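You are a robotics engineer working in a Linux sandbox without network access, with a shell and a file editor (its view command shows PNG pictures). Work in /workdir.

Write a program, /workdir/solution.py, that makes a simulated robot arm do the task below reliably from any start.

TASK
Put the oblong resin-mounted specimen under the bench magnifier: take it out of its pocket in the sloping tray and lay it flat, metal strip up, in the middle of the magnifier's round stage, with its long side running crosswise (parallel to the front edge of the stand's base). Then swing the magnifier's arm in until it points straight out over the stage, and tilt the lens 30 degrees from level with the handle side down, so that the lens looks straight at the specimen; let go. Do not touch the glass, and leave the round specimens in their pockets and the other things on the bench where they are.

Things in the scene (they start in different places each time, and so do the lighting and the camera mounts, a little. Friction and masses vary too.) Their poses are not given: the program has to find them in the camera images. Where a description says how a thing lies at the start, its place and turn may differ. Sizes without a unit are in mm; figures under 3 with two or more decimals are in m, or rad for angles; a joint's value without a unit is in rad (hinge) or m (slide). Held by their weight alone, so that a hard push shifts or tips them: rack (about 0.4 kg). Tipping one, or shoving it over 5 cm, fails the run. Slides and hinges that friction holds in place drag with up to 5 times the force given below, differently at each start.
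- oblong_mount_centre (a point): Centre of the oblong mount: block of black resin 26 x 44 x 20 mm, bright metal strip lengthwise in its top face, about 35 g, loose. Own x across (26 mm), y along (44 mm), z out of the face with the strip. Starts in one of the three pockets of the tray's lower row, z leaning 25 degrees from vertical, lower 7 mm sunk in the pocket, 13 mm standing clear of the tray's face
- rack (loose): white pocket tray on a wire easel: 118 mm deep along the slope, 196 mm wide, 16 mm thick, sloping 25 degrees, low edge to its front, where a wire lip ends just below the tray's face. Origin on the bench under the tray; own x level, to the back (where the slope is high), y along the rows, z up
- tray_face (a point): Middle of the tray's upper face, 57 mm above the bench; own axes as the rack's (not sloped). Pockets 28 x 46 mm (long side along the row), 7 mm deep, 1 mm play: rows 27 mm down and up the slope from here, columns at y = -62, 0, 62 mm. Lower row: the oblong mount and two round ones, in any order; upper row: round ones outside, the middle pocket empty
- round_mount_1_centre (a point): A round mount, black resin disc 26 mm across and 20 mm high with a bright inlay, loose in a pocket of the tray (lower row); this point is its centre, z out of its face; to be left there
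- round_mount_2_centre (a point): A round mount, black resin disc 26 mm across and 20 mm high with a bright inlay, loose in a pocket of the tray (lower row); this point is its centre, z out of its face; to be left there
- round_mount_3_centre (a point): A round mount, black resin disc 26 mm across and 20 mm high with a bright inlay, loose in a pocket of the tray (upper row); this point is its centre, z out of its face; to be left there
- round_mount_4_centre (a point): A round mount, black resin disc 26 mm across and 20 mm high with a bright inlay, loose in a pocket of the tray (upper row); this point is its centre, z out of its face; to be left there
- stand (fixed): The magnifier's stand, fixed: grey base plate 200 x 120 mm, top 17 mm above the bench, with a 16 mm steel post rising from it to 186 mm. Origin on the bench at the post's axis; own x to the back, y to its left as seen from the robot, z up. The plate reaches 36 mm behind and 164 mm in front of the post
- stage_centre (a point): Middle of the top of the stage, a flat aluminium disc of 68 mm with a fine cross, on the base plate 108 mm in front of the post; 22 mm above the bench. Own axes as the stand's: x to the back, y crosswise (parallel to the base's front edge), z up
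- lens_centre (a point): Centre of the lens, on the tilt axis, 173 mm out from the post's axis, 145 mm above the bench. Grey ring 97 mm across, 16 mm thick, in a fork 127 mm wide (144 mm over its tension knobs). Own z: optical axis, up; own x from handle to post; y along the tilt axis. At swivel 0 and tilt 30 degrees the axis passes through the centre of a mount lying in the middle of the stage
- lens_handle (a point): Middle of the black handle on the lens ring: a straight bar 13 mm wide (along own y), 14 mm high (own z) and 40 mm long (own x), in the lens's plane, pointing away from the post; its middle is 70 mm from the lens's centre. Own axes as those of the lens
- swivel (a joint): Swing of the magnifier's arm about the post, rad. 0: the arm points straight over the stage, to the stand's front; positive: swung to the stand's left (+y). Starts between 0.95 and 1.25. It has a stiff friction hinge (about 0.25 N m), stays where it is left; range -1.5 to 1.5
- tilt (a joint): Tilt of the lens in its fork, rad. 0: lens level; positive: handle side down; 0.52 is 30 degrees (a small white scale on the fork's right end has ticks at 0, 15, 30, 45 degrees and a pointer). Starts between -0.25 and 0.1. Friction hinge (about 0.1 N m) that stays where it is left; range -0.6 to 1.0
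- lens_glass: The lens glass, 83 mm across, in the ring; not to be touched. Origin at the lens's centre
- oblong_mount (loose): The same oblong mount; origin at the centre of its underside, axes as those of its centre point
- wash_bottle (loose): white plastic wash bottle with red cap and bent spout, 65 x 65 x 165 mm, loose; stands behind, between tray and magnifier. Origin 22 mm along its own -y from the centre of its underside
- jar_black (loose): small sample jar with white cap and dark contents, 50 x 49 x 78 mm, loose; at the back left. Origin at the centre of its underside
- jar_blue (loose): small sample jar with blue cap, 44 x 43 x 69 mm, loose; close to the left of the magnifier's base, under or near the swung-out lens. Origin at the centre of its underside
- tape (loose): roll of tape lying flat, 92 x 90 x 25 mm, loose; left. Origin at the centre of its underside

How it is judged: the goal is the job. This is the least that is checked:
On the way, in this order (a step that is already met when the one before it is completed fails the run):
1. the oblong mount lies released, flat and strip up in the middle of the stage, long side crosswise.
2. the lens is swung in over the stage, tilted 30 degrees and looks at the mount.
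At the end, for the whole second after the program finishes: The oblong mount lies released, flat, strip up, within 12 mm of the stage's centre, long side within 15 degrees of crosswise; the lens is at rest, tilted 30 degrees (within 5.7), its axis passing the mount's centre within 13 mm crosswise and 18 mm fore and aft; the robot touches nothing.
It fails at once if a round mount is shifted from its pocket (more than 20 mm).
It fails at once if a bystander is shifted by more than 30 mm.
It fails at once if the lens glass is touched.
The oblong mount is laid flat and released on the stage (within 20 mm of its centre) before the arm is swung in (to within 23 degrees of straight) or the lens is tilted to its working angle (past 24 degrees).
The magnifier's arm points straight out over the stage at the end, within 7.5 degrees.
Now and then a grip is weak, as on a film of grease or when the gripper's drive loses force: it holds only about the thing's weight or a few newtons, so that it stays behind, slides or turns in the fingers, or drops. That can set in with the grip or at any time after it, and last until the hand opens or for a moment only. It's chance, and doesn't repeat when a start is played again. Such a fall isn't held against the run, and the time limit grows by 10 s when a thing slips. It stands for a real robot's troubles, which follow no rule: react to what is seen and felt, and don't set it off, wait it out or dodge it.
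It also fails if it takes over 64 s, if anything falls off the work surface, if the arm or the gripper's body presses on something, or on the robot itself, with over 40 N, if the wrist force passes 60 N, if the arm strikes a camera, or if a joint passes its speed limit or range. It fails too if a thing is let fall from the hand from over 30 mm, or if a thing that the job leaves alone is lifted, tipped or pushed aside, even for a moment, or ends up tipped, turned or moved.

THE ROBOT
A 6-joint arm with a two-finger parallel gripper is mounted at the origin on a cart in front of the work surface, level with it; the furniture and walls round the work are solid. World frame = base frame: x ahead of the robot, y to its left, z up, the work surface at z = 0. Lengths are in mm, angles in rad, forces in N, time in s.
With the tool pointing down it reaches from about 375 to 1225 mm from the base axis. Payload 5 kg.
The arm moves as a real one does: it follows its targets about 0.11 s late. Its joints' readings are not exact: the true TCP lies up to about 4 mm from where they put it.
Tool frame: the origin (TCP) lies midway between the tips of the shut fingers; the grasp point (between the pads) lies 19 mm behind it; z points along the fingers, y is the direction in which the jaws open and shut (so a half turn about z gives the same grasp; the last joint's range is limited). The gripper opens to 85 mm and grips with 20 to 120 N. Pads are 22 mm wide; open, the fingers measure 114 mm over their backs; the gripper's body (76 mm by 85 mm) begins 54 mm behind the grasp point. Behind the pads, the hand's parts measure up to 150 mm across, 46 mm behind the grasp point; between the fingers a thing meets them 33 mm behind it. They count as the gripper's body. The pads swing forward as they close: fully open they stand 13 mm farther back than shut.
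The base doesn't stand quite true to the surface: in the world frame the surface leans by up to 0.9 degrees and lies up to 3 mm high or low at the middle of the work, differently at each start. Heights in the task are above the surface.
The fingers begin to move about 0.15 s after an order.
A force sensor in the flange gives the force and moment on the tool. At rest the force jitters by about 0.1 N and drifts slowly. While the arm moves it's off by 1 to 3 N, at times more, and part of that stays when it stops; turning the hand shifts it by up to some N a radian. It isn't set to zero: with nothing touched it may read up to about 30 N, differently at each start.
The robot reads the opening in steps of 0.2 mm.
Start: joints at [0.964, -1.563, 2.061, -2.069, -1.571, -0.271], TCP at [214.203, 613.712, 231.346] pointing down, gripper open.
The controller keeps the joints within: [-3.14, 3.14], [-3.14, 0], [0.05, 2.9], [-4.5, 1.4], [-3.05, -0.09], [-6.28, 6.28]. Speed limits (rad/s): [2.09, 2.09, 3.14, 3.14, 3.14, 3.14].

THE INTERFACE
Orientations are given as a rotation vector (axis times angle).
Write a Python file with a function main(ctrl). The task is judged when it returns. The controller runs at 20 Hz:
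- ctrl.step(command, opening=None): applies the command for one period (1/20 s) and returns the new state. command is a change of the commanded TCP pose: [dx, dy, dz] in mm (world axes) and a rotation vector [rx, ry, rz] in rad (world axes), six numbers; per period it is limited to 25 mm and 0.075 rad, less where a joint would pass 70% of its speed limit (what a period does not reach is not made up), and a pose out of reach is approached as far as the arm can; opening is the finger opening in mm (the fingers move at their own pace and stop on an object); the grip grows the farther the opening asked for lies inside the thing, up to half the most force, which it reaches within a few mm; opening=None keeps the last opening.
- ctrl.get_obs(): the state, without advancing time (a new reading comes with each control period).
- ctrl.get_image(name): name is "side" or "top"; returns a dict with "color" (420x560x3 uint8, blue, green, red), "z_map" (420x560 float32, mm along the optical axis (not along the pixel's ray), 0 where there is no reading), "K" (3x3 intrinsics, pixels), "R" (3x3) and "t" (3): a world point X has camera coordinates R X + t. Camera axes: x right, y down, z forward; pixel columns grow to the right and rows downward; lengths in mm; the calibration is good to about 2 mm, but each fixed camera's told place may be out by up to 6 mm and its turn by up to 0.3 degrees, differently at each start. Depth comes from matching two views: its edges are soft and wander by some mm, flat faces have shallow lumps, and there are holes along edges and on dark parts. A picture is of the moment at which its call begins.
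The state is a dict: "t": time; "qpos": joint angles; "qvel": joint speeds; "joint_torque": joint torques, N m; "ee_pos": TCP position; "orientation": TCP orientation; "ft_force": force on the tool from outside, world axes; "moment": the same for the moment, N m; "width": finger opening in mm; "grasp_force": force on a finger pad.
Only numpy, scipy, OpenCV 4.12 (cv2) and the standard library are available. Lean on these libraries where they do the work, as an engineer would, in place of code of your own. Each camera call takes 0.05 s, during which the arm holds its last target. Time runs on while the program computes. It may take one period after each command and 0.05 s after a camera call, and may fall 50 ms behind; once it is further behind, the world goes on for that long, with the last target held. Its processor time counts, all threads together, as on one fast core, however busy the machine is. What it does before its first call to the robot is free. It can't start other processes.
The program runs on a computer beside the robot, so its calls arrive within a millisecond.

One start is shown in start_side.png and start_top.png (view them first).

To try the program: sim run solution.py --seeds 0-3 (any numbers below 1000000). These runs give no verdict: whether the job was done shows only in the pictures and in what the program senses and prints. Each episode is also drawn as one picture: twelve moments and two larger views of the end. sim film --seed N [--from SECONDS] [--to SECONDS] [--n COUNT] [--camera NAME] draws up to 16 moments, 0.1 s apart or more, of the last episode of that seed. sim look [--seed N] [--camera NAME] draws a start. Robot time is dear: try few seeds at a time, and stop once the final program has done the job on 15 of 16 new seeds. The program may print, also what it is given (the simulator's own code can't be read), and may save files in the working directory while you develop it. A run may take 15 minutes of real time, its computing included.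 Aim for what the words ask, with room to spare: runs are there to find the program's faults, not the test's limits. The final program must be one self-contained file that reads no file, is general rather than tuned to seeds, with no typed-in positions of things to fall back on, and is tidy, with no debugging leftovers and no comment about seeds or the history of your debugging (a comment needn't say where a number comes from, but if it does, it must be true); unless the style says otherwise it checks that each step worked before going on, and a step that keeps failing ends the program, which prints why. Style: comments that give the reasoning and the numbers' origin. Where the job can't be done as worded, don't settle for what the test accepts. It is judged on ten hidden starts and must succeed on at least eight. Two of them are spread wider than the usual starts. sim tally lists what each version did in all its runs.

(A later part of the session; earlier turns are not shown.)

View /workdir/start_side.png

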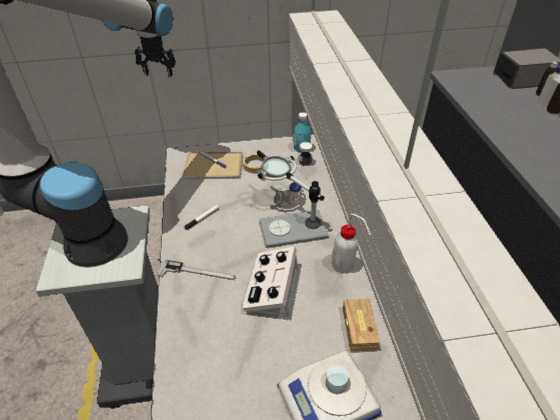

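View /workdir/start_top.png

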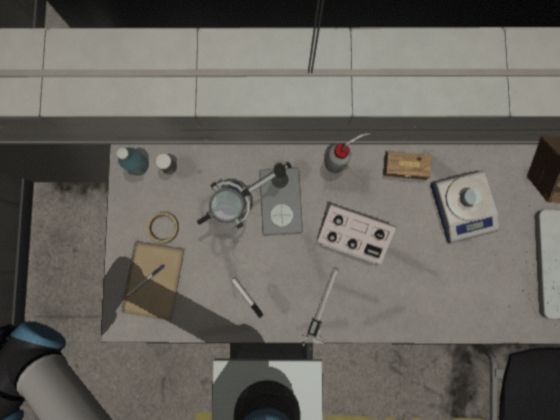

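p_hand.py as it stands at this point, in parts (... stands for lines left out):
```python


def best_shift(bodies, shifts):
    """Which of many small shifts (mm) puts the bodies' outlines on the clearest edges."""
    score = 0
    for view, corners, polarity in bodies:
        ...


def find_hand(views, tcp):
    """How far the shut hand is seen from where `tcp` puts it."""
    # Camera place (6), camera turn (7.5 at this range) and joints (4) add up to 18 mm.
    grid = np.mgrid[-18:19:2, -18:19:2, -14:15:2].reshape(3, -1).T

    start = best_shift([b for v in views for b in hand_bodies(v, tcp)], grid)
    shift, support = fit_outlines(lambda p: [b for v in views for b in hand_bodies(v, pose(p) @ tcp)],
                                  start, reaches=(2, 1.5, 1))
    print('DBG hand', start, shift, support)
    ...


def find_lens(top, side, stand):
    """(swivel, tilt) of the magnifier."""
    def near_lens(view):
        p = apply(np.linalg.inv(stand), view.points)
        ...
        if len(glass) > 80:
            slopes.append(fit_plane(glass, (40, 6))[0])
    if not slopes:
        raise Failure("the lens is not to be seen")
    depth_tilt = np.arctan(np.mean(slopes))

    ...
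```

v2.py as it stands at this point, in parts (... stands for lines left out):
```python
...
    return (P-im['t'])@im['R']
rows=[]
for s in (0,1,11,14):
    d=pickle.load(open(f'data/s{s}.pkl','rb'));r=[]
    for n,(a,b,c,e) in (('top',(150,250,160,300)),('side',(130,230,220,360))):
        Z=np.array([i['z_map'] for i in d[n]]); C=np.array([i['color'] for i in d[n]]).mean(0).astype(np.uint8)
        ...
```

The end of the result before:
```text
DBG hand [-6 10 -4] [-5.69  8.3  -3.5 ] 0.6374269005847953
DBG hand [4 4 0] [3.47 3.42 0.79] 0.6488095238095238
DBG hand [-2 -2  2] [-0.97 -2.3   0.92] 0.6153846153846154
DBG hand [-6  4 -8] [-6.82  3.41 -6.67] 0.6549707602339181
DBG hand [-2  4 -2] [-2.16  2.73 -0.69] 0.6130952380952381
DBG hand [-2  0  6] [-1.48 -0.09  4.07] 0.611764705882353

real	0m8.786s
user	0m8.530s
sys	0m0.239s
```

```bash
cd /workdir; cat > solution.py <<'E'
"""Put the oblong mount on the magnifier's stage, then swing and tilt the lens onto it.

1. Survey. Depth gives the bench plane and rough places; outlines in the colour
   pictures refine them. All poses are kept in the "bench frame": the top
   camera's idea of the world, levelled so that the bench is z = 0.
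2. Calibrate. Cameras and joints may disagree by over 10 mm, and a finger has
   7 mm to spare between two mounts, so the hand is shown to both cameras first.
3. Move the mount, step back, look. Repeat from wherever it is then seen until
   it lies right; this also deals with a grip that slips.
4. Move the lens by its handle, step back, look. Repeat until it stands right.

Units: mm, rad, N, s. A pose is a 4x4 matrix.
"""
from functools import cached_property
from itertools import product
from typing import NamedTuple

import cv2
import numpy as np
from scipy.ndimage import map_coordinates
from scipy.optimize import least_squares
from scipy.spatial.transform import Rotation

# ---------------------------------------------------------------------------
# Sizes from the task description
# ---------------------------------------------------------------------------
MOUNT = np.array([26.0, 44.0, 20.0])    # across, along, out of the strip's face
ROUND_RADIUS = 13.0
MOUNT_PROUD = 13.0                      # how far a mount stands out of the tray
TRAY_SLOPE = np.radians(25)
TRAY_HALF = (59.0, 98.0)                # along the slope, along the rows
TRAY_HEIGHT = 57.0                      # middle of its face
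ROW, COLUMNS = 27.0, (-62.0, 0.0, 62.0)
PLATE_X, PLATE_Y, PLATE_TOP = (-164.0, 36.0), (-60.0, 60.0), 17.0
STAGE = np.array([-108.0, 0.0, 22.0])   # in the stand's frame
STAGE_RADIUS = 34.0
POST_TOP = 186.0
LENS_OUT, LENS_HEIGHT, RING_RADIUS = 173.0, 145.0, 48.5
HANDLE_OUT, HANDLE = 70.0, np.array([40.0, 13.0, 14.0])
GOAL_TILT = np.radians(30)
PAD_HALF, FINGER_THICKNESS = 11.0, 14.5

# The part of the world that is searched: the bench from its front edge to the
# ledge behind it, and sideways as far as the top camera sees.
AREA_X, AREA_Y = (240.0, 880.0), (-620.0, 620.0)
CELL = 4.0                              # height map cell, a little over a pixel
UP = np.array([0.0, 0.0, 1.0])


class Failure(Exception):
    """A step cannot be done; the message says why."""


# ---------------------------------------------------------------------------
# Geometry
# ---------------------------------------------------------------------------
def pose(xyz=(0, 0, 0), rotvec=(0, 0, 0)):
    T = np.eye(4)
    T[:3, :3] = Rotation.from_rotvec(rotvec).as_matrix()
    T[:3, 3] = xyz
    return T


def flat_pose(x, y, yaw):
    return pose((x, y, 0), (0, 0, yaw))


def shifted(T, shift):
    moved = T.copy()
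    moved[:3, 3] += shift
    return moved


def apply(T, points):
    return np.asarray(points) @ T[:3, :3].T + T[:3, 3]


def relative(T, points):
    """The points in the frame T."""
    return (np.asarray(points) - T[:3, 3]) @ T[:3, :3]


def unit(v):
    return v / np.linalg.norm(v, axis=-1, keepdims=True)


def angle(a, b):
    return np.arccos(np.clip(a @ b, -1, 1))


def turn_between(a, b):
    return Rotation.from_matrix(b[:3, :3] @ a[:3, :3].T).as_rotvec()


def grid(xs, ys, zs):
    return np.stack(np.meshgrid(xs, ys, zs, indexing="ij"), axis=-1).reshape(-1, 3).astype(float)


def box_corners(size):
    return grid(*[(-0.5, 0.5)] * 3) * size


def circle(radius, z=0.0):
    a = np.linspace(0, 2 * np.pi, 24, endpoint=False)
    return np.column_stack([radius * np.cos(a), radius * np.sin(a), np.full(len(a), z)])


def fit_plane(points, tolerances):
    """(a, b, c) of z = a x + b y + c, refitted to the points within each tolerance in turn."""
    A = np.column_stack([points[:, :2], np.ones(len(points))])
    plane = np.array([0, 0, np.median(points[:, 2])])
    for tolerance in tolerances:
        near = np.abs(A @ plane - points[:, 2]) < tolerance
        plane = np.linalg.lstsq(A[near], points[near, 2], rcond=None)[0]
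    return plane


def tray_face(rack):
    """Frame of the tray's face: x up the slope, z out of the face."""
    return rack @ pose((0, 0, TRAY_HEIGHT), (0, -TRAY_SLOPE, 0))


def lens_pose(stand, swivel, tilt):
    return stand @ pose(rotvec=(0, 0, -swivel)) @ pose((-LENS_OUT, 0, LENS_HEIGHT), (0, -tilt, 0))


def handle_pose(stand, swivel, tilt):
    return lens_pose(stand, swivel, tilt) @ pose((-HANDLE_OUT, 0, 0))


def tool_pose(tip, pointing, jaws):
    z = unit(np.asarray(pointing, float))
    x = unit(np.cross(jaws, z))
    T = pose(tip)
    T[:3, :3] = np.column_stack([x, np.cross(z, x), z])
    return T


# ---------------------------------------------------------------------------
# Cameras and model fitting
# ---------------------------------------------------------------------------
class View:
    """Frames of one camera, averaged; `from_world` corrects where it is told to be."""

    def __init__(self, frames, from_world):
        self.K = frames[0]["K"]
        told = pose(frames[0]["t"])
        told[:3, :3] = frames[0]["R"]
        self.place = from_world @ np.linalg.inv(told)
        self.grey = np.mean([cv2.cvtColor(f["color"], cv2.COLOR_BGR2GRAY) for f in frames],
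                            axis=0, dtype=np.float32)
        depths = np.array([f["z_map"] for f in frames])
        count = (depths > 0).sum(axis=0)
        self.depth = np.where(count > 0, depths.sum(axis=0) / np.maximum(count, 1), np.nan)

    @cached_property
    def cloud(self):
        v, u = np.indices(self.depth.shape)
        rays = np.dstack([u, v, np.ones_like(u)]) @ np.linalg.inv(self.K).T
        return apply(self.place, rays * self.depth[..., None])

    @cached_property
    def points(self):
        """The cloud's points over the searched area."""
        x, y = self.cloud[..., 0], self.cloud[..., 1]
        return self.cloud[(x > AREA_X[0]) & (x < AREA_X[1]) & (y > AREA_Y[0]) & (y < AREA_Y[1])]

    def project(self, points):
        p = relative(self.place, points) @ self.K.T
        return p[..., :2] / p[..., 2:]

    def unproject(self, pixel, z):
        """The point at height z that shows at this pixel."""
        ray = self.place[:3, :3] @ np.linalg.solve(self.K, (*pixel, 1))
        return self.place[:3, 3] + ray * (z - self.place[2, 3]) / ray[2]

    def sample(self, pixels):
        return map_coordinates(self.grey, [pixels[..., 1], pixels[..., 0]], order=1, mode="nearest")


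def levelling(view):
    """The pose that takes the bench, as this camera sees it, to z = 0."""
    a, b, c = fit_plane(view.points[::7], (15, 8, 4, 4))
    x, y = np.mean(AREA_X), np.mean(AREA_Y)
    turn = np.cross(unit(np.array([-a, -b, 1])), UP)
    return pose((x, y, 0), turn) @ pose((-x, -y, -(a * x + b * y + c)))


def height_map(view):
    """Mean height per cell (rows along x); cells the camera can't see are NaN."""
    x, y, z = view.points.T
    bins = [np.arange(*AREA_X, CELL), np.arange(*AREA_Y, CELL)]
    count = np.histogram2d(x, y, bins)[0]
    total = np.histogram2d(x, y, bins, weights=z)[0]
    return np.where(count > 0, total / np.maximum(count, 1), np.nan)


def search_height_map(heights, model, reach):
    """(x, y, yaw) at which `model(x, y) -> height or NaN` best matches the map.

    Every cell is tried at every 6 degrees, with the model's front towards the
    robot's side of the bench. Heights are capped, so that a tall neighbour at
    the model's rim cannot outweigh the rest.
    """
    cap = 100.0
    n = int(reach / CELL)
    seen = np.pad(np.isfinite(heights), n).astype(np.float32)
    h = np.pad(np.clip(np.nan_to_num(heights), 0, cap), n).astype(np.float32)
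    gx, gy = np.mgrid[-n:n + 1, -n:n + 1] * CELL

    def correlate(image, kernel):
        return cv2.matchTemplate(image, kernel.astype(np.float32), cv2.TM_CCORR)

    best = (np.inf,)
    for yaw in np.radians(np.arange(-102, 103, 6)):
        c, s = np.cos(yaw), np.sin(yaw)
        template = model(c * gx + s * gy, c * gy - s * gx)
        used = np.isfinite(template)
        template = np.minimum(np.nan_to_num(template), cap)
        count = correlate(seen, used)
        error = correlate(h * h, used) - 2 * correlate(h, template) + correlate(seen, template ** 2)
        error = np.where(count > 0.7 * used.sum(), error / np.maximum(count, 1), np.inf)
        i, j = np.unravel_index(np.argmin(error), error.shape)
        best = min(best, (error[i, j], AREA_X[0] + (i + 0.5) * CELL, AREA_Y[0] + (j + 0.5) * CELL, yaw))
    return best[1:]


class Body(NamedTuple):
    """A convex thing as one camera should see it."""
    view: View
    corners: np.ndarray
    polarity: int       # +1: darker than its surroundings, -1: brighter, 0: either


def outline(body):
    """Points 1.5 px apart on a body's outline, as weights on its corners, and their outward normals."""
    pixels = body.view.project(body.corners)
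    first = cv2.convexHull(pixels.astype(np.float32), returnPoints=False).ravel()
    second = np.roll(first, -1)
    sides = pixels[second] - pixels[first]
    lengths = np.linalg.norm(sides, axis=1)
    ends = np.cumsum(lengths)
    along = np.arange(0.75, ends[-1], 1.5)
    k = np.searchsorted(ends, along)
    rest = ((ends[k] - along) / lengths[k])[:, None]
    pick = np.eye(len(pixels))
    return pick[first[k]] * rest + pick[second[k]] * (1 - rest), unit(sides[k])[:, ::-1] * (1, -1)


def find_edges(body, pixels, normals, reach):
    """Offset (px) of the steepest step in brightness along each normal, and its height."""
    offsets = np.arange(-reach - 0.75, reach + 0.8, 0.25)
    profile = body.view.sample(pixels[:, None] + offsets[None, :, None] * normals[:, None])
    steps, offsets = profile[:, 6:] - profile[:, :-6], offsets[3:-3]
    steps = steps * body.polarity if body.polarity else np.abs(steps)
    peak = steps.max(axis=1)
    # The centre of the peak's upper part is steadier than its highest sample.
    near = np.abs(offsets - offsets[steps.argmax(axis=1), None]) <= 1
    weights = np.maximum(steps - 0.7 * peak[:, None], 0) * near + 1e-9
    return weights @ offsets / weights.sum(axis=1), peak


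def best_shift(bodies, shifts):
    """Which of many small shifts (mm) puts the bodies' outlines on the clearest edges."""
    score = 0
    for body in bodies:
        mix, normals = outline(body)
        view, centre = body.view, body.corners.mean(axis=0)
        moves = view.project(centre + shifts) - view.project(centre)
        pixels = view.project(mix @ body.corners) + moves[:, None]
        # A ratio, so that an edge counts the same in light and in shadow.
        ratio = (view.sample(pixels + 0.8 * normals) + 5) / (view.sample(pixels - 0.8 * normals) + 5)
        score += np.clip(np.log(ratio) * body.polarity, -0.2, 1.0).sum(axis=1)
    return shifts[np.argmax(score)]


def fit_outlines(bodies, start, what, reaches=(3, 2, 1.5)):
    """Parameters for which the outlines of `bodies(parameters)` lie on edges in the pictures."""
    params = np.array(start, float)
    for reach in reaches:
        matches, weights = [], []
        for body in bodies(params):
            mix, normals = outline(body)
            pixels = body.view.project(mix @ body.corners)
            offset, step = find_edges(body, pixels, normals, reach)
            matches.append((mix, normals, pixels + offset[:, None] * normals))
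            # A step of 25 grey levels counts fully; noise is 1 to 2 levels.
            weights.append(np.clip(step / 25, 0, 1))
        weights = np.concatenate(weights)

        def misses(p):
            return np.concatenate([((body.view.project(mix @ body.corners) - found) * normals).sum(axis=1)
                                   for body, (mix, normals, found) in zip(bodies(p), matches)])

        params = least_squares(lambda p: misses(p) * weights, params, loss="cauchy",
                               f_scale=reach / 4, x_scale="jac", ftol=1e-3, max_nfev=12).x
    # Shadows and hidden parts cost a true fit up to half of its outline.
    if np.mean((np.abs(misses(params)) < 0.7) & (weights > 0.4)) < 0.3:
        raise Failure(f"{what} cannot be made out in the pictures")
    return params


# ---------------------------------------------------------------------------
# Finding the stand, the tray, the hand and the lens
# ---------------------------------------------------------------------------
def stand_heights(x, y):
    """Height model about the stage's centre: plate, stage and post, bare bench round them."""
    x = x + STAGE[0]
    outside = np.maximum(np.maximum(PLATE_X[0] - x, x - PLATE_X[1]), np.abs(y) - PLATE_Y[1])
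    h = np.where(outside < 0, PLATE_TOP, np.where(outside < 20, 0.0, np.nan))
    h[np.hypot(x - STAGE[0], y) < STAGE_RADIUS] = STAGE[2]
    # Left open: round the post's collar, and wherever the swung-out arm may be.
    h[(np.hypot(x, y) < 45) | ((y > 0) & (x > -15 - 0.9 * y))] = np.nan
    h[np.hypot(x, y) < 12] = POST_TOP
    return h


def tray_heights(x, y):
    """Height model of the tray: its sloping face, and bare bench beyond the soft edge."""
    outside = np.maximum(np.abs(x) - TRAY_HALF[0] * np.cos(TRAY_SLOPE), np.abs(y) - TRAY_HALF[1])
    return np.where(outside < -3, TRAY_HEIGHT + x * np.tan(TRAY_SLOPE),
                    np.where((outside > 6) & (outside < 20), 0.0, np.nan))


def find_stand(top, heights):
    def stand(p):       # turning about the stage keeps place and turn independent
        return flat_pose(*p) @ pose((-STAGE[0], 0, 0))

    def bodies(p):
        return [Body(top, apply(stand(p), circle(STAGE_RADIUS) + STAGE), -1),
                Body(top, apply(stand(p), grid(PLATE_X, PLATE_Y, [PLATE_TOP])), 0)]

    return stand(fit_outlines(bodies, search_height_map(heights, stand_heights, 175), "the stand"))


def find_tray(top, heights):
    """The rack's pose, and the corners of what shows of each mount, the oblong one first."""
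    def rim(p):
        return [Body(top, apply(tray_face(flat_pose(*p)), box_corners((*TRAY_HALF, 0)) * 2), -1)]

    rack = fit_outlines(rim, search_height_map(heights, tray_heights, 135), "the tray", (5, 3, 2))
    face = tray_face(flat_pose(*rack))

    # Only the oblong mount is dark along its whole pocket on both sides of the
    # inlay. A round one may lie anywhere along its pocket: where it is darkest.
    along = np.linspace(-19, 19, 20)

    def profile(row, column):
        lines = grid((row - 9, row + 9), column + along, [MOUNT_PROUD])
        return top.sample(top.project(apply(face, lines))).reshape(2, -1).mean(axis=0)

    pockets = sorted([(-ROW, c) for c in COLUMNS], key=lambda pocket: profile(*pocket).mean())
    pockets += [(ROW, COLUMNS[0]), (ROW, COLUMNS[2])]
    profiles = [profile(*pocket) for pocket in pockets]
    if profiles[0].mean() > 0.75 * profiles[1].mean():
        raise Failure("no oblong mount is seen in the tray's lower row")
    places = [np.average(along, weights=p.max() - p + 1e-6) for p in profiles[1:]]
    block = box_corners((*MOUNT[:2], MOUNT_PROUD)) + (*pockets[0], MOUNT_PROUD / 2)
    disc = np.vstack([circle(ROUND_RADIUS), circle(ROUND_RADIUS, MOUNT_PROUD)])

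    # Black on white, the mounts place the tray better than its pale rim does.
    def mounts(p):
        shapes = [block] + [disc + (row, column + shift, 0) for (row, column), shift in zip(pockets[1:], p[3:])]
        return [Body(top, apply(tray_face(flat_pose(*p[:3])), shape), 1) for shape in shapes]

    params = fit_outlines(mounts, (*rack, *places), "the mounts")
    return flat_pose(*params[:3]), [body.corners for body in mounts(params)]


def find_hand(views, tcp):
    """How far the shut hand is seen from where `tcp` puts it.

    The model is the pads' light flanks and the two black outer links. Its sizes
    were fitted to pictures of the hand, whose true place was taken from touching
    the stand; it then agreed with such touches to about 2 mm.
    """
    links = [[(x, side * (y + w), z) for x in (-11, 11) for w in (-8.1, 8.1)
              for y, z in ((25.2, -50), (50.2, -80))] for side in (-1, 1)]

    def bodies(shift):
        T, found = shifted(tcp, shift), []
        for view in views:
            flank = PAD_HALF * np.sign(relative(tcp, view.place[:3, 3])[0])
            found.append(Body(view, apply(T, grid([flank], (-7, 7), (-38.4, -1))), -1))
            found += [Body(view, apply(T, link), 1) for link in links]
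        return found

    # Camera place (6 mm), camera turn (7.5 mm at this range) and joints (4 mm) add up to 18.
    start = best_shift(bodies(np.zeros(3)), grid(range(-18, 19, 2), range(-18, 19, 2), range(-14, 15, 2)))
    return fit_outlines(bodies, start, "the hand", (2, 1.5, 1))


def find_lens(views, stand):
    """(swivel, tilt) of the magnifier."""
    def at_lens_height(view):
        p = relative(stand, view.points)
        return p[(np.abs(p[:, 2] - LENS_HEIGHT) < 45) & (np.hypot(p[:, 0], p[:, 1]) < LENS_OUT + 60)]

    def within(points, swivel, radius):
        p = relative(lens_pose(np.eye(4), swivel, 0), points)
        return p[np.hypot(p[:, 0], p[:, 1]) < radius]

    clouds = [at_lens_height(view) for view in views]
    swivel = max(np.arange(-0.6, 1.55, 0.015), key=lambda s: len(within(clouds[0], s, RING_RADIUS)))
    # The glass returns depth: a plane through its middle, clear of the soft edges, gives the tilt.
    patches = [within(cloud, swivel, 30) for cloud in clouds]
    tilts = [np.arctan(fit_plane(patch, (40, 6))[0]) for patch in patches if len(patch) > 80]
    if not tilts:
        raise Failure("the lens is not to be seen")

    def handle(p):
        return [Body(view, apply(handle_pose(stand, *p), box_corners(HANDLE)), 1) for view in views]

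    swivel, tilt = fit_outlines(handle, (swivel, np.mean(tilts)), "the lens's handle")
    # The two planes and the outline each err by about 2 degrees, for different reasons.
    return swivel, np.mean(tilts + [tilt])


# ---------------------------------------------------------------------------
# The scene
# ---------------------------------------------------------------------------
class Mount(NamedTuple):
    """The oblong mount at rest."""
    pose: np.ndarray        # of its centre
    sunk: float = 0.0       # how deep it sits in a pocket

    @property
    def upper_axis(self):
        return int(np.argmax(np.abs(self.pose[2, :3])))

    @property
    def normal(self):
        """Out of the face that lies uppermost."""
        return self.pose[:3, self.upper_axis] * np.sign(self.pose[2, self.upper_axis])


class Scene:
    """What the first pictures show: the things that stay put, and where the mount starts."""

    def __init__(self, ctrl):
        self.ctrl = ctrl
        frames = self.capture()
        self.corrections = [levelling(View(f, np.eye(4))) for f in frames]
        top, side = self.as_views(frames)
        heights = height_map(top)
        self.stand = find_stand(top, heights)
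        self.rack, self.mount_corners = find_tray(top, heights)
        self.face = tray_face(self.rack)

        # Slide the side camera over the bench until it agrees with the top one.
        def landmarks(shift):
            stage = apply(self.stand, circle(STAGE_RADIUS) + STAGE)
            return ([Body(side, stage + (*shift[:2], 0), -1)]
                    + [Body(side, corners + (*shift[:2], 0), 1) for corners in self.mount_corners[:2]])

        start = best_shift(landmarks((0, 0)), grid(range(-28, 29, 2), range(-28, 29, 2), [0]))
        shift = fit_outlines(landmarks, start[:2], "the stage and the mounts, from the side,", (2, 1.5))
        self.corrections[1] = shifted(self.corrections[1], (*-shift, 0))
        self.first_views = self.as_views(frames)

        x, y, _ = relative(self.face, self.mount_corners[0].mean(axis=0))
        self.start = Mount(self.face @ pose((x, y, MOUNT_PROUD - MOUNT[2] / 2)), MOUNT[2] - MOUNT_PROUD)
        self.obstacles = self.obstacle_points(top)

    def capture(self, count=4):
        """Four frames halve the depth noise of about 3 mm."""
        return [[self.ctrl.get_image(name) for _ in range(count)] for name in ("top", "side")]

    def as_views(self, frames):
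        return [View(f, correction) for f, correction in zip(frames, self.corrections)]

    def look(self, count=4):
        return self.as_views(self.capture(count))

    def obstacle_points(self, top):
        """Points on everything above the bench except the oblong mount.

        Soft depth edges would close the gaps the fingers need, so the tray and
        the stand's base are entered from their sizes instead.
        """
        # Below 7 mm is the bench's noise; above 330 mm there is only the robot.
        seen = top.points[(top.points[:, 2] > 7) & (top.points[:, 2] < 330)]
        in_rack, in_stand = relative(self.rack, seen), relative(self.stand, seen)
        tray = (np.abs(in_rack) < (TRAY_HALF[0] + 15, TRAY_HALF[1] + 15, 105)).all(axis=1)
        base = (np.abs(in_stand - (np.mean(PLATE_X), 0, 0)) < (110, 70, STAGE[2] + 8)).all(axis=1)
        seen = seen[~tray & ~base]
        seen = seen[np.unique((seen // 6).astype(int), axis=0, return_index=True)[1]]
        slab = grid(np.linspace(-TRAY_HALF[0], TRAY_HALF[0], 21), np.linspace(-TRAY_HALF[1], TRAY_HALF[1], 33), (0, -16))
        plate = grid(np.linspace(*PLATE_X, 34), np.linspace(*PLATE_Y, 21), [PLATE_TOP])
        plate[np.hypot(*(plate - STAGE)[:, :2].T) < STAGE_RADIUS, 2] = STAGE[2]
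        return np.vstack([seen, apply(self.face, slab), apply(self.stand, plate), *self.mount_corners[1:]])

    def on_stage(self, turn):
        """The mount lying in the middle of the stage, turned by `turn` from its goal."""
        height = MOUNT[np.argmax(np.abs(turn[2, :3]))]
        return Mount(self.stand @ pose(STAGE + UP * height / 2) @ turn)

    def supports(self, point):
        """Frames (z out of the surface) of what a thing near this point may be lying on."""
        found = []
        x, y, _ = relative(self.stand, point)
        off_stage = np.hypot(x - STAGE[0], y) - STAGE_RADIUS
        off_plate = max(PLATE_X[0] - x, x - PLATE_X[1], abs(y) - PLATE_Y[1])
        off_tray = np.max(np.abs(relative(self.face, point)[:2]) - TRAY_HALF)
        if off_stage < 8:
            found.append(shifted(self.stand, UP * STAGE[2]))
        if off_plate < 8 and off_stage > -8:
            found.append(shifted(self.stand, UP * PLATE_TOP))
        if off_tray < 8:
            found.append(self.face)
        if min(off_plate, off_tray) > -15:
            found.append(np.eye(4))
        return found


# ---------------------------------------------------------------------------
# Finding the mount again, wherever it has been put or has fallen
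# ---------------------------------------------------------------------------
# A pixel's "light" runs from 0 (resin) to 1 (as in the first picture). Shadows
# leave about 0.4 of it, so all above that counts as background.
SHADOW = 0.4
STRIP = box_corners((7, 34, 0))[::2] + UP * MOUNT[2] / 2       # size as it shows in the pictures
# Turns that lay each face uppermost: strip, underside, the two sides, the two ends.
RESTING = [pose(rotvec=np.multiply(r, np.pi / 2))
           for r in ((0, 0, 0), (0, 2, 0), (0, 1, 0), (0, -1, 0), (1, 0, 0), (-1, 0, 0))]


def hull_of(view, corners):
    return cv2.convexHull(view.project(corners).astype(np.float32))[:, 0]


def coverage(hull, pixels):
    """Share of each pixel that a convex polygon covers, with the camera's slight blur."""
    sides = np.roll(hull, -1, axis=0) - hull
    normals = sides[:, ::-1] * (1, -1) / (np.linalg.norm(sides, axis=1, keepdims=True) + 1e-9)
    outside = (pixels @ normals.T - (hull * normals).sum(axis=1)).max(axis=1)
    return 0.5 - 0.5 * np.tanh(outside / 0.8)


def light_left(scene, first, now):
    """Per pixel: its light now, and whether it was bright enough at first to tell."""
    shown = np.zeros(first.grey.shape, np.uint8)
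    cv2.fillConvexPoly(shown, hull_of(first, scene.mount_corners[0]).round().astype(np.int32), 1)
    black = np.percentile(first.grey[shown > 0], 25)
    around = cv2.dilate(shown, np.ones((5, 5))) > 0
    background = first.grey.copy()
    background[around] = np.percentile(first.grey[around], 90)      # the tray, without the mount
    contrast = background - black
    return (now.grey - black) / np.maximum(contrast, 20), contrast > 20


def new_dark_spot(top, light, usable):
    """Box (cv2.minAreaRect) and height of the mount-sized spot that has gone black."""
    dark = cv2.morphologyEx(((light < 0.25) & usable).astype(np.uint8), cv2.MORPH_CLOSE, np.ones((4, 4)))
    count, labels, stats, _ = cv2.connectedComponentsWithStats(dark)
    spots = []
    # At 3 mm a pixel the mount covers 60 (on end) to 190 pixels (seen at a slant).
    for k in 1 + np.flatnonzero((stats[1:, cv2.CC_STAT_AREA] > 25) & (stats[1:, cv2.CC_STAT_AREA] < 400)):
        points = top.cloud[labels == k]
        points = points[np.isfinite(points[:, 2])]
        if len(points):
            x, y, z = np.percentile(points, 70, axis=0)
            if AREA_X[0] < x < AREA_X[1] and AREA_Y[0] < y < AREA_Y[1] and 8 < z < 125:
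                spots.append((len(points), z, np.argwhere(labels == k)[:, ::-1]))
    if not spots:
        raise Failure("the oblong mount is nowhere to be seen")
    _, z, pixels = max(spots, key=lambda spot: spot[0])
    return cv2.minAreaRect(pixels.astype(np.float32)), z


def find_mount(scene, views):
    """The mount's pose: each way it may rest is drawn into both pictures and the best is refined."""
    lights = [light_left(scene, first, now) for first, now in zip(scene.first_views, views)]
    box, height = new_dark_spot(views[0], *lights[0])
    spot = views[0].unproject(box[0], height - 10)
    windows = []
    for first, view, (light, usable) in zip(scene.first_views, views, lights):
        pixels = (grid(range(-16, 17), range(-16, 17), [0])[:, :2] + view.project(spot)).astype(int)
        pixels = pixels[((pixels >= 0) & (pixels < light.shape[::-1])).all(axis=1)]
        u, v = pixels.T
        hidden = np.fmax(first.depth[v, u], view.depth[v, u]) < relative(view.place, spot)[2] - 30
        keep = usable[v, u] & ~hidden
        windows.append((view, pixels[keep], np.clip(light[v, u] / SHADOW, 0, 1)[keep]))

    def mismatch(T, sunk):
        corners = apply(T, box_corners(MOUNT - UP * sunk) + UP * sunk / 2)
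        parts = []
        for view, pixels, seen in windows:
            light = 1 - coverage(hull_of(view, corners), pixels)
            if relative(T, view.place[:3, 3])[2] > 0:
                light += 0.5 * coverage(hull_of(view, apply(T, STRIP)), pixels)
            parts.append(np.minimum(light / SHADOW, 1) - seen)
        return np.concatenate(parts)

    def refine(guess, leeway):
        """Slide and turn a guess on its support; lifting and leaning cost 1 per `leeway`."""
        along = unit(np.cross(guess.normal, (0, 1, 0)))
        axes = np.array([along, np.cross(guess.normal, along), guess.normal])

        def moved(p):
            T = pose(rotvec=p[3:] @ axes) @ guess.pose
            T[:3, 3] = guess.pose[:3, 3] + p[:3] @ axes
            return T

        fit = least_squares(lambda p: np.append(mismatch(moved(p), guess.sunk), p[2:5] / leeway),
                            np.full(6, 1e-3), x_scale=(1, 1, 1, 0.05, 0.05, 0.05), diff_step=None,
                            jac=lambda p: slopes(lambda q: np.append(mismatch(moved(q), guess.sunk), q[2:5] / leeway), p),
                            ftol=1e-2, max_nfev=10)
        return fit.cost, Mount(moved(fit.x), guess.sunk)

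    return None
E
python3 - <<'E'
s=open('/workdir/solution.py').read()
a=s.index("        fit = least_squares(lambda p: np.append(mismatch")
s=s[:a]+'''        fit = least_squares(lambda p: np.append(mismatch(moved(p), guess.sunk), p[2:5] / leeway),
                            np.zeros(6), x_scale=(3, 3, 3, 0.15, 0.15, 0.15), ftol=2e-2, max_nfev=10)
        return fit.cost, Mount(moved(fit.x), guess.sunk)

    def best(guesses, count, leeway):
        guesses = sorted(guesses, key=lambda g: np.sum(mismatch(*g) ** 2))
        return min((refine(guess, leeway) for guess in guesses[:count]), key=lambda fit: fit[0])

    def resting(support, face_up, yaw, lean=(0, 0, 0)):
        """The mount on a support, where the top camera sees the spot."""
        T = support @ pose(rotvec=(0, 0, yaw)) @ pose(rotvec=lean) @ face_up
        clear = -relative(support, apply(T, box_corners(MOUNT)))[:, 2].min()
        near, far = (views[0].unproject(box[0], z) for z in (100, 0))
        above_near, above_far = relative(support, [near, far])[:, 2]
        T[:3, 3] = far + (near - far) * (clear - above_far) / (above_near - above_far)
        return Mount(T)

    ways = list(product(scene.supports(spot), RESTING, np.radians(np.arange(0, 180, 15))))
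    fits = [best([resting(*way) for way in ways], 5, (0.5, 0.03, 0.03))]
    if np.linalg.norm(spot - scene.start.pose[:3, 3]) < 20:
        fits.append(refine(scene.start, (0.5, 0.03, 0.03)))
    cost, mount = min(fits, key=lambda fit: fit[0])
    print('DBG mount', [round(f[0],1) for f in fits], spot, height)
    return mount


# ---------------------------------------------------------------------------
# Planning: reach, clearance, grasps and routes
# ---------------------------------------------------------------------------
DOWN = tool_pose((0, 0, 0), -UP, (1, 0, 0))
SPARE_OPENING = 14.0    # 7 mm a side: the fingers then pass mid-way through the tray's 28 mm gaps
APPROACH = 30.0         # the last stretch to a grasp runs along the fingers
LIFT = 18.0             # out of the 7 mm pocket, with room to turn level
HOVER = 14.0            # above the stage: a mount that has slid in the fingers may hang this low


def as_vector(T):
    """Position, lean of the fingers from straight down (rotation vector), and turn about the vertical."""
    axis = np.cross(-UP, T[:3, 2])
    lean = axis * angle(-UP, T[:3, 2]) / max(np.linalg.norm(axis), 1e-9)
    jaws = pose(rotvec=-lean)[:3, :3] @ T[:3, 1]
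    return np.array([*T[:3, 3], *lean[:2], np.arctan2(jaws[1], jaws[0])])


def as_pose(v):
    """The inverse of as_vector. Moves are straight lines in these six numbers, so the
    turn never wraps round, which keeps the last joint within its range."""
    return pose(v[:3], (*v[3:5], 0)) @ pose(rotvec=(0, 0, v[5])) @ DOWN


def pad_setback(opening):
    """The pads swing on an arc: 13 mm back when fully open, hardly at all when nearly shut."""
    return 13 * (opening / 85) ** 2


def wrist_joints(T):
    """Centres of the three wrist housings, or None if the arm would fold up too far.

    The lengths are the UR10e's, with the hand's length taken from the start pose.
    """
    last = T[:3, 3] - 289 * T[:3, 2]
    radius = np.hypot(*last[:2])
    if radius < 200:
        return None
    heading = np.arctan2(last[1], last[0]) - np.arcsin(174 / radius)
    across = np.array([-np.sin(heading), np.cos(heading), 0])
    middle = last + 120 * unit(np.cross(across, T[:3, 2]))
    first = middle - 174 * across
    # The elbow's limit of 2.9 rad leaves 148 mm from the shoulder to the first
    # housing; below the shoulder's top that housing must also clear the base.
    out = np.hypot(*first[:2])
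    if np.hypot(out, first[2] - 181) < 175 or (first[2] < 260 and out < 190):
        return None
    return np.array([first, middle, last])


def is_clear(obstacles, T, opening, margin, held=None):
    """Whether the arm can hold the TCP at T without touching anything.

    `held` is the pose of the mount's centre in the tool frame.
    """
    wrists = wrist_joints(T)
    if wrists is None:
        return False
    p = relative(T, obstacles)
    tips = -pad_setback(opening)
    # Half sizes across and along the jaws, and extent along the fingers:
    # fingers, their links, the gripper's body, the wrist.
    for x, y, front, back in ((PAD_HALF, opening / 2 + FINGER_THICKNESS, tips, -45), (20, 75, -42, -115),
                              (38, 43, -73, -175), (50, 50, -170, -345)):
        if apply(T, grid((-x, x), (-y, y), (front, back)))[:, 2].min() < margin:
            return False
        if ((np.abs(p - (0, 0, (front + back) / 2)) < np.add((x, y, (front - back) / 2), margin)).all(axis=1)).any():
            return False
    if held is not None and (np.abs(relative(held, p)) < MOUNT / 2 + margin).all(axis=1).any():
        return False
    reach = 65 + margin     # of a housing
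    high = obstacles[obstacles[:, 2] > wrists[:, 2].min() - reach]
    return wrists[:, 2].min() > reach and not (np.linalg.norm(high[:, None] - wrists, axis=2) < reach).any()


def find_route(scene, start, goal, opening, held=None):
    """Waypoints from start to goal, or None. The lowest clear route is taken, so
    that a mount that slips has the least way to fall."""
    def clear_between(a, b):
        a, b = as_vector(a), as_vector(b)
        # A radian of turn moves the hand's outer parts about 150 mm.
        count = int((np.linalg.norm((b - a)[:3]) + 150 * np.linalg.norm((b - a)[3:])) / 20) + 2
        near = scene.obstacles[np.linalg.norm(scene.obstacles[:, :2] - (a + b)[:2] / 2, axis=1)
                               < np.linalg.norm((b - a)[:2]) / 2 + 350]
        return all(is_clear(near, as_pose(v), opening, 6, held) for v in np.linspace(a, b, count)[1:])

    def raised(T, z):
        return shifted(T, UP * max(z - T[2, 3], 0))

    routes = []
    x, y, _ = relative(scene.rack, start[:3, 3])
    if held is not None and abs(x) < TRAY_HALF[0] and abs(y) < TRAY_HALF[1]:
        # Leave the tray by its low edge, levelling the mount on the way, and go round its corner.
        front, low = -TRAY_HALF[0] - 36, goal[2, 3] + 8
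        level = np.append(as_vector(goal)[3:5], as_vector(start)[5])
        ahead = as_pose(np.append(apply(scene.rack, (front, y, low)), level))
        side = np.sign(relative(scene.rack, goal[:3, 3])[1])
        corner = as_pose(np.append(apply(scene.rack, (front, side * (TRAY_HALF[1] + 20), low)), level))
        routes += [[ahead, goal], [ahead, corner, goal]]
    routes.append([goal])
    for z in (80, 120, 180, 250):
        routes += [[raised(goal, z), goal], [raised(start, z), goal], [raised(start, z), raised(goal, z), goal]]
    for route in routes:
        route = [b for a, b in zip([start] + route, route) if not np.allclose(a, b)]
        if all(clear_between(a, b) for a, b in zip([start] + route, route)):
            return route
    return None


class Transfer(NamedTuple):
    """One pick and place."""
    width: float
    pick: np.ndarray
    place: np.ndarray
    route: list


def plan_transfer(scene, mount):
    """The simplest grasp that takes the mount to its goal or, failing that, a step nearer.

    Normally that is square on, across the 26 mm width. If the arm can't fold so
    far, or the mount has fallen over, the fingers come in at a slant. One grasp
    turns it by 90 degrees at most, so an overturned mount takes two.
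    """
    yaws = np.radians(np.arange(0, 360, 30))
    # The goals' costs outweigh those of the grasps: done; strip up; strip sideways.
    goals = [(0 if k % 6 == 0 else 10, scene.on_stage(pose(rotvec=UP * yaw))) for k, yaw in enumerate(yaws)]
    if mount.pose[2, 2] < 0.7:
        goals += [(20, scene.on_stage(pose(rotvec=UP * yaw) @ side)) for side in RESTING[2:4] for yaw in yaws]

    options = []
    for axis, sign, pitch in product(range(3), (1, -1), np.radians([0, 15, -15, 30, -30, 45, -45])):
        jaws = sign * mount.pose[:3, axis]
        pointing = pose(rotvec=jaws * pitch)[:3, :3] @ -mount.normal
        if axis == mount.upper_axis or angle(pointing, -UP) > np.radians(55):
            continue
        hand = tool_pose(mount.pose[:3, 3], pointing, jaws)
        grasp = np.linalg.inv(mount.pose) @ hand
        for cost, goal in goals:
            there = goal.pose @ grasp
            slant = angle(there[:3, 2], -UP)
            if slant > np.radians(46) or goal.upper_axis == axis:
                continue
            # The tips go up to 4 mm past the mount's centre, while their corners
            # stay 3 mm (the calibration's error and some) off both surfaces.
            depth = min(4, *((MOUNT[m.upper_axis] / 2 - m.sunk - 3 - PAD_HALF * np.sin(a)) / np.cos(a)
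                             for m, a in ((mount, abs(pitch)), (goal, slant))))
            turns = as_vector(hand)[5], as_vector(there)[5]
            cost += abs(pitch) + slant + 0.5 * (axis != 0) + 0.2 * (abs(turns[0]) + abs(turns[1] - turns[0]))
            options += [(cost + short / 4, axis, hand, there, depth - short) for short in (0, 3) if depth - short > -4.5]

    for _, axis, hand, there, depth in sorted(options, key=lambda option: option[0]):
        width, opening = MOUNT[axis], MOUNT[axis] + SPARE_OPENING
        advance = pose(UP * (depth + pad_setback(width)))
        pick, place = hand @ advance, there @ advance
        if all(is_clear(scene.obstacles, T, opening, 2) and is_clear(scene.obstacles, backed_off(T), opening, 6)
               for T in (pick, place)):
            route = find_route(scene, shifted(pick, mount.normal * LIFT), shifted(place, UP * HOVER),
                               width, np.linalg.inv(pick) @ mount.pose)
            if route:
                return Transfer(width, pick, place, route)
    raise Failure("the oblong mount lies where the hand cannot take it")


def backed_off(T, distance=APPROACH):
    return shifted(T, -distance * T[:3, 2])


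# ---------------------------------------------------------------------------
# The arm
# ---------------------------------------------------------------------------
PERIOD = 0.05
# Peak speeds. The controller drops whatever takes a joint past 70% of its limit
# (1.46 rad/s at the base); 450 mm/s at the inner reach of 375 mm stays below that.
SPEED, TURN_SPEED = 450.0, 1.3
CARRY_SPEED = 220.0     # slow enough that a mount that slips is not flung
# Touching the stage showed about 45 N per mm, and the arm runs 0.11 s late, so
# anything rigid is met at 5 mm/s: about 0.7 mm of overrun, some 30 N.
CREEP = 5.0
CONTACT = 4.0           # N; above the 1 to 3 N by which the sensor is off in motion


def eased(seconds):
    """Share of the way done after each period, for a move that starts and ends softly."""
    n = max(int(np.ceil(seconds / PERIOD)), 2)
    return (1 - np.cos(np.pi * np.arange(1, n + 1) / n)) / 2


class Arm:
    """Moves the TCP to poses given in the bench frame."""

    def __init__(self, ctrl, from_world):
        self.ctrl, self.from_world = ctrl, from_world
        self.state = ctrl.get_obs()
        self.command = self.reading()

    def reading(self):
        return pose(self.state["ee_pos"], self.state["orientation"])

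    @property
    def target(self):
        return self.from_world @ self.command

    @property
    def tcp(self):
        return self.from_world @ self.reading()

    @property
    def force(self):
        return self.from_world[:3, :3] @ self.state["ft_force"]

    @property
    def width(self):
        return self.state["width"]

    def step(self, target, opening=None):
        command = np.linalg.inv(self.from_world) @ target
        change = np.append(command[:3, 3] - self.command[:3, 3], turn_between(self.command, command))
        self.state = self.ctrl.step(change, opening)
        self.command = command

    def wait(self, seconds, opening=None):
        for _ in range(round(seconds / PERIOD)):
            self.step(self.target, opening)

    def move(self, goal, opening=None, speed=SPEED, check=None):
        """A straight move. Stops early, returning False, if `check()` fails."""
        start = as_vector(self.target)
        change = as_vector(goal) - start
        distance = np.linalg.norm(change[:3])
        # The second term keeps short moves below 1.5 m/s^2.
        seconds = np.pi / 2 * max(np.hypot(distance / speed, np.linalg.norm(change[3:]) / TURN_SPEED),
                                  np.sqrt(2 * distance / 1500))
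        for share in eased(seconds):
            self.step(as_pose(start + share * change), opening)
            if check and not check():
                return False
        return True

    def settle(self):
        """Wait out the lag, and make up for any part of a move that the controller dropped."""
        for _ in range(3):
            self.wait(0.2)
            goal = self.target
            if (np.linalg.norm((goal - self.tcp)[:3, 3]) < 1.0
                    and np.linalg.norm(turn_between(goal, self.tcp)) < 0.01):
                return
            self.wait(0.2)
            self.command = self.reading()
            self.move(goal)
        raise Failure("the arm does not reach a pose it needs")

    def feel(self, direction, distance, speed=CREEP):
        """Advance until something resists; then pull back to just touching and return True."""
        rest = self.force
        count = int(np.ceil(distance / (speed * PERIOD)))
        for _ in range(count):
            self.step(shifted(self.target, direction * distance / count))
            if (rest - self.force) @ direction > CONTACT:
                self.step(shifted(self.target, (self.tcp - self.target)[:3, 3] - 0.3 * direction))
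                return True
        return False

    def fingers(self, opening):
        """Open or close, and wait until the fingers have come to rest."""
        self.wait(0.25, opening)        # they start 0.15 s late
        for _ in range(30):
            before = self.width
            self.wait(0.1)
            if abs(self.width - before) < 0.3:
                return


# ---------------------------------------------------------------------------
# The job
# ---------------------------------------------------------------------------
# Two poses of the robot's own, both above everything on the bench. In the first,
# the fingers lean out so that neither camera's view of them is blocked by the
# wrist; in the second, the arm is out of both cameras' way.
SHOW_HAND = tool_pose((470, -150, 170), (0, -1.15, -1), (1, 0, 0))
ASIDE = tool_pose((370, 390, 250), -UP, (1, 0, 0))
MOUNT_TRIES, LENS_TRIES = 5, 3


def calibrate(arm, scene):
    """Correct the arm's frame by where the cameras see its hand."""
    # The way there passes in front of the magnifier, 70 mm above its post.
    arm.move(tool_pose((400, 300, 260), (0, -0.4, -1), (1, 0, 0)), opening=0)
    arm.move(SHOW_HAND)
    arm.settle()
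    arm.from_world = shifted(arm.from_world, find_hand(scene.look(2), arm.tcp))


def travel(arm, scene, goal, opening):
    """Take the empty hand to a pose by a clear route."""
    route = find_route(scene, arm.target, goal, opening)
    if route is None:
        raise Failure("there is no clear way for the hand")
    for waypoint in route:
        arm.move(waypoint, opening)
    arm.settle()


def transfer(arm, scene, mount):
    """Pick the mount up and set it down on the stage. Returns what went wrong, if it was felt."""
    plan = plan_transfer(scene, mount)
    opening = plan.width + SPARE_OPENING
    travel(arm, scene, backed_off(plan.pick), opening)
    arm.move(backed_off(plan.pick, 16), speed=100)
    arm.wait(0.1)
    # The tray's pose is known to 2 mm; that of a fallen mount less well.
    if arm.feel(plan.pick[:3, 2], 16, 15 if mount.sunk else 1.5 * CREEP):
        if np.linalg.norm((arm.target - plan.pick)[:3, 3]) > 5:
            arm.move(backed_off(plan.pick), speed=100)
            return "a finger met something on the way down"
        arm.move(backed_off(arm.target, 2.5))

    # Asked to close to 8 mm, the fingers grip fully, and shut further at once if the mount is lost.
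    def holding():
        return arm.width > 15

    arm.fingers(8)
    carried = (holding() and arm.move(shifted(arm.target, mount.normal * LIFT), speed=50, check=holding)
               and all(arm.move(waypoint, speed=CARRY_SPEED, check=holding) for waypoint in plan.route))
    if not carried:
        arm.move(shifted(arm.target, UP * APPROACH), opening)
        return "the mount is not in the hand"
    arm.settle()
    # With a weak grip the mount slides up in the fingers and no touch is felt;
    # 3 mm past the expected height it is down either way.
    arm.feel(-UP, HOVER + 3)
    arm.fingers(max(opening, arm.width + SPARE_OPENING))
    arm.move(backed_off(arm.target), speed=150)
    return None


def placement_error(scene, mount):
    """Distance from the stage's centre, turn from crosswise, and lean of the strip's face."""
    T = np.linalg.inv(scene.stand) @ mount.pose
    return np.hypot(*(T[:2, 3] - STAGE[:2])), np.arccos(min(abs(T[1, 1]), 1)), angle(T[:3, 2], UP)


def place_mount(arm, scene):
    """Returns the views that show the mount lying right."""
    mount = scene.start
    for _ in range(MOUNT_TRIES):
        trouble = transfer(arm, scene, mount)
        if trouble:
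            print(f"{arm.state['t']:.1f} s: {trouble}")
        travel(arm, scene, ASIDE, 40)
        views = scene.look()
        mount = find_mount(scene, views)
        off, turn, lean = placement_error(scene, mount)
        print(f"{arm.state['t']:.1f} s: mount {off:.1f} mm from the stage's centre, "
              f"{np.degrees(turn):.0f} deg from crosswise, strip {np.degrees(lean):.0f} deg from up")
        # Half of what the task allows (12 mm, 15 degrees).
        if off < 6 and turn < np.radians(7.5) and lean < np.radians(10):
            return views
    raise Failure(f"the mount does not lie right after {MOUNT_TRIES} tries")


def move_lens(arm, stand, swivel, tilt):
    """Take the handle from above, swing the arm in, tilt the lens, let go.

    The hand turns with the lens, so it keeps the same distance from the glass
    throughout. Returns what went wrong, if it was felt.
    """
    def on_handle(swivel, tilt):
        # Tips 12 mm below the bar's middle; pads 3 mm outboard of it, 13 mm clear of the ring.
        handle = handle_pose(stand, swivel, tilt)
        return tool_pose(apply(handle, (-3, 0, -12)), -handle[:3, 2], handle[:3, 1])

    opening = 40
    grasp = on_handle(swivel, tilt)
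    arm.move(backed_off(grasp, 70), opening)
    arm.settle()
    arm.move(grasp, speed=120)
    arm.wait(0.2)
    rest = arm.force
    arm.fingers(HANDLE[1] - 4)

    # Arm and hinges are both stiff, so an error of 1 mm in the arcs means tens of
    # newtons. The path therefore gives way to any force beyond 8 N, which is above
    # the hinges' worst drag (1.25 N m at 243 mm, 0.5 N m at 73 mm). The gain keeps
    # the loop stable at 45 N/mm with the arm's lag.
    swing = [(swivel * (1 - s), tilt) for s in eased(0.3 + 2.4 * abs(swivel))]
    dip = [(0, tilt + (GOAL_TILT - tilt) * s) for s in eased(0.3 + 2.4 * abs(GOAL_TILT - tilt))]
    give, trouble = np.zeros(3), None
    if arm.width < HANDLE[1] - 3:
        swing, dip, trouble = [], [], "the handle is not in the hand"
    for angles in swing + dip + dip[-1:] * 4:
        force = arm.force - rest
        size = np.linalg.norm(force)
        if size > 35:
            trouble = "the magnifier resists"
            break
        give += 0.006 * force * max(1 - 8 / max(size, 1e-6), 0)
        arm.step(shifted(on_handle(*angles), give))
    arm.fingers(opening)
    arm.move(backed_off(arm.target, 70), speed=250)
    return trouble


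def aim_lens(arm, scene, views):
    swivel, tilt = find_lens(views, scene.stand)
    for _ in range(LENS_TRIES):
        trouble = move_lens(arm, scene.stand, swivel, tilt)
        if trouble:
            print(f"{arm.state['t']:.1f} s: {trouble}")
        arm.move(ASIDE)
        arm.settle()
        swivel, tilt = find_lens(scene.look(), scene.stand)
        print(f"{arm.state['t']:.1f} s: swivel {np.degrees(swivel):.1f} deg, tilt {np.degrees(tilt):.1f} deg")
        # Each 3 degrees moves the lens's axis 6 to 8 mm at the mount; 13 and 18 mm are allowed.
        if abs(swivel) < np.radians(3) and abs(tilt - GOAL_TILT) < np.radians(3):
            return
    raise Failure(f"the lens does not stand right after {LENS_TRIES} tries")


def main(ctrl):
    try:
        scene = Scene(ctrl)
        arm = Arm(ctrl, scene.corrections[0])
        calibrate(arm, scene)
        views = place_mount(arm, scene)
        aim_lens(arm, scene, views)
        print("Done.")
    except Failure as failure:
        print(f"Stopped: {failure}.")
'''
s=s.replace('''    return cv2.convexHull(view.project(corners).astype(np.float32))[:, 0]''','''    pixels = view.project(corners)
    return pixels[cv2.convexHull(pixels.astype(np.float32), returnPoints=False).ravel()]''')
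open('/workdir/solution.py','w').write(s)
E
cat > off.py <<'E'
import pickle,time,numpy as np
import solution as S
np.set_printoptions(suppress=True,linewidth=200,precision=2)
class Fake:
    def __init__(s,d):s.d=d;s.i={'top':0,'side':0}
    def get_image(s,n):s.i[n]+=1;return s.d[n][(s.i[n]-1)%len(s.d[n])]
if __name__=='__main__':
  import kin
  for s in range(16):
    d=pickle.load(open(f'data/s{s}.pkl','rb'));t=time.process_time()
    sc=S.Scene(Fake(d));t1=time.process_time()
    p=S.plan_transfer(sc,sc.start);t2=time.process_time()
    r=S.find_route(sc,S.SHOW_HAND,S.backed_off(p.pick),40);r2=S.find_route(sc,S.backed_off(p.place),S.ASIDE,40);t3=time.process_time()
    print(s,len(sc.obstacles),'t %.2f %.2f %.2f'%(t1-t,t2-t1,t3-t2),p.width,S.as_vector(p.pick),S.as_vector(p.place),[int(w[2,3]) for w in p.route],[int(w[2,3]) for w in r],[int(w[2,3]) for w in r2],np.degrees(S.find_lens(sc.first_views,sc.stand)))
    m=S.find_mount(sc,sc.look());print('  ',m.sunk,m.pose[:3,3]-sc.start.pose[:3,3],time.process_time()-t3)
  q,c=kin.ik(p.pick);print(S.wrist_joints(p.pick),[f[:3,3] for f in kin.frames(q)[2:5]])
E
OMP_NUM_THREADS=1 python3 off.py
```

```text
0 19166 t 0.44 0.10 0.05 26.0 [ 454.97 -160.02   47.21   -0.07   -0.43   -0.16] [560.9   61.95  30.78  -0.    -0.    -0.11] [52, 52, 44] [74] [250] [61.72 -6.91]
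DBG mount [np.float64(12.0), np.float64(6.1)] [ 450.57 -163.05   47.76] 57.76062124631303
   7.0 [-0.08 -0.01 -0.07] 0.287358813
1 20309 t 0.44 0.12 0.12 26.0 [ 400.7  -370.84   47.21   -0.29   -0.32   -0.74] [508.47  31.34  30.78  -0.    -0.    -0.06] [52, 44] [74] [120, 250] [ 64.93 -13.48]
DBG mount [np.float64(20.3), np.float64(7.8)] [ 395.72 -374.43   45.73] 55.72923395375123
   7.0 [-0.66  0.23 -0.03] 0.25823994399999983
2 19054 t 0.41 0.08 0.14 26.0 [ 479.57 -175.52   47.21   -0.25   -0.35   -0.62] [528.21   1.04  30.78  -0.    -0.    -0.1 ] [52, 44] [74] [180, 250] [56.53  0.83]
DBG mount [np.float64(18.0), np.float64(6.4)] [ 475.11 -178.79   45.62] 55.61789250909596
   7.0 [-0.11 -0.16 -0.03] 0.24478482599999962
3 19166 t 0.39 0.09 0.14 26.0 [ 572.42 -275.23   47.21   -0.07   -0.43   -0.16] [525.85  -7.78  30.78   0.     0.     0.15] [52, 44] [74] [180, 250] [ 60.68 -12.59]
DBG mount [np.float64(10.4), np.float64(6.5)] [ 567.53 -277.36   50.68] 60.68300329027545
   7.0 [-0.23  0.   -0.13] 0.23742066699999986
4 20156 t 0.38 0.10 0.12 26.0 [ 476.68 -301.49   47.21   -0.04   -0.43   -0.09] [562.24  43.1   30.78  -0.    -0.    -0.08] [52, 52, 44] [74] [120, 250] [60.02 -4.68]
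DBG mount [np.float64(9.9), np.float64(8.8)] [ 472.72 -303.88   47.74] 57.739432886643954
   7.0 [-0.05  0.09 -0.02] 0.24068171399999994
5 20593 t 0.39 0.17 0.13 26.0 [ 357.15 -235.34   49.82   -0.5    -0.08    2.24] [590.02 117.2   33.67   0.26  -0.01  -0.03] [55, 47] [76] [120, 250] [54.28 -0.27]
DBG mount [np.float64(19.4), np.float64(5.9)] [ 353.88 -238.12   48.02] 58.020451999327314
   7.0 [-0.41 -0.28 -0.21] 0.26353400400000027
6 19770 t 0.41 0.09 0.10 26.0 [ 507.52 -224.71   47.21   -0.18   -0.4    -0.44] [489.46  12.88  30.78   0.    -0.     0.01] [52, 44] [74] [120, 250] [61.73 -0.65]
DBG mount [np.float64(12.5), np.float64(7.5)] [ 503.26 -227.3    48.47] 58.46698587226206
   7.0 [ 0.01 -0.38  0.2 ] 0.2509368049999994
7 19643 t 0.40 0.11 0.13 26.0 [ 410.51 -357.91   47.21   -0.38   -0.21   -1.08] [525.79  54.4   30.78  -0.    -0.     0.05] [52, 44] [74] [120, 250] [68.26  3.99]
DBG mount [np.float64(21.0), np.float64(7.4)] [ 406.68 -360.7    47.72] 57.719839057193596
   7.0 [-0.03 -0.49  0.3 ] 0.27318106500000017
8 20558 t 0.42 0.10 0.17 26.0 [ 479.79 -377.8    47.21   -0.2    -0.39   -0.47] [590.85 -75.34  30.78  -0.    -0.     0.13] [52, 44] [74] [180, 250] [ 58.17 -10.59]
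DBG mount [np.float64(18.2), np.float64(10.6)] [ 475.25 -381.11   46.2 ] 56.196365186768524
   7.0 [-0.7  -0.48 -0.21] 0.24619371999999906
9 19680 t 0.39 0.11 0.18 26.0 [ 495.08 -245.85   47.21   -0.09   -0.43   -0.22] [622.47 -21.46  30.78  -0.     0.     0.08] [52, 52, 44] [74] [180, 250] [64.79 -1.53]
DBG mount [np.float64(9.9), np.float64(9.0)] [ 491.37 -248.87   48.22] 58.22324315423748
   7.0 [0.29 0.02 0.17] 0.24963591899999926
10 20162 t 0.39 0.09 0.20 26.0 [ 518.9  -416.45   47.21   -0.05   -0.43   -0.11] [ 515.96 -114.42   30.78    0.     -0.     -0.06] [52, 44] [74] [180, 250] [66.45 -9.92]
DBG mount [np.float64(10.4), np.float64(7.6)] [ 514.14 -419.71   47.83] 57.82642229036135
   7.0 [-0.15 -0.29 -0.14] 0.26425027300000004
11 20534 t 0.40 0.10 0.12 26.0 [ 533.88 -225.1    47.21   -0.34   -0.28   -0.88] [591.13  43.86  30.78  -0.    -0.    -0.05] [52, 44] [74] [120, 250] [59.27  0.28]
DBG mount [np.float64(14.5), np.float64(7.6)] [ 530.58 -227.13   48.29] 58.29095978203477
   7.0 [-0.35 -0.14  0.13] 0.2332327499999991
12 19924 t 0.40 0.10 0.12 26.0 [ 431.71 -222.63   47.21   -0.21   -0.38   -0.49] [588.37  78.5   30.78  -0.     0.    -0.05] [52, 44] [74] [120, 250] [57.7  -0.58]
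DBG mount [np.float64(14.9), np.float64(6.3)] [ 427.39 -225.27   47.99] 57.987459773179076
   7.0 [ 0.09 -0.18  0.19] 0.27550556699999973
13 19473 t 0.40 0.09 0.08 26.0 [ 495.08 -203.97   47.21   -0.32   -0.29   -0.83] [596.39   9.55  30.78   0.     0.    -0.04] [52, 44] [74] [80, 250] [63.08 -0.7 ]
DBG mount [np.float64(15.7), np.float64(5.5)] [ 491.66 -205.96   48.14] 58.141098813653386
   7.0 [-0.14 -0.28  0.01] 0.26214837000000024
14 20219 t 0.41 0.08 0.15 26.0 [ 480.54 -266.25   47.21   -0.21   -0.38   -0.5 ] [502.53 -75.61  30.78   0.    -0.     0.2 ] [52, 44] [74] [180, 250] [64.38 -3.63]
DBG mount [np.float64(17.5), np.float64(7.5)] [ 476.66 -268.99   47.61] 57.609864194489546
   7.0 [-0.14 -0.31  0.06] 0.2630533909999997
15 20497 t 0.44 0.10 0.23 26.0 [ 567.73 -303.91   47.21   -0.27   -0.34   -0.68] [587.12 -13.7   30.78  -0.     0.     0.03] [52, 44] [74] [180, 250] [63.71  1.16]
DBG mount [np.float64(15.9), np.float64(8.0)] [ 564.37 -306.77   47.8 ] 57.79913247051472
   7.0 [ 0.09 -0.46  0.35] 0.2907964140000008
[[ 272.74 -273.03  258.65]
 [ 395.85 -150.06  258.65]
 [ 472.78 -227.08  309.13]] [array([ 272.91, -272.98,  258.76]), array([ 396.07, -149.85,  258.76]), array([ 472.94, -226.75,  309.18])]
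```

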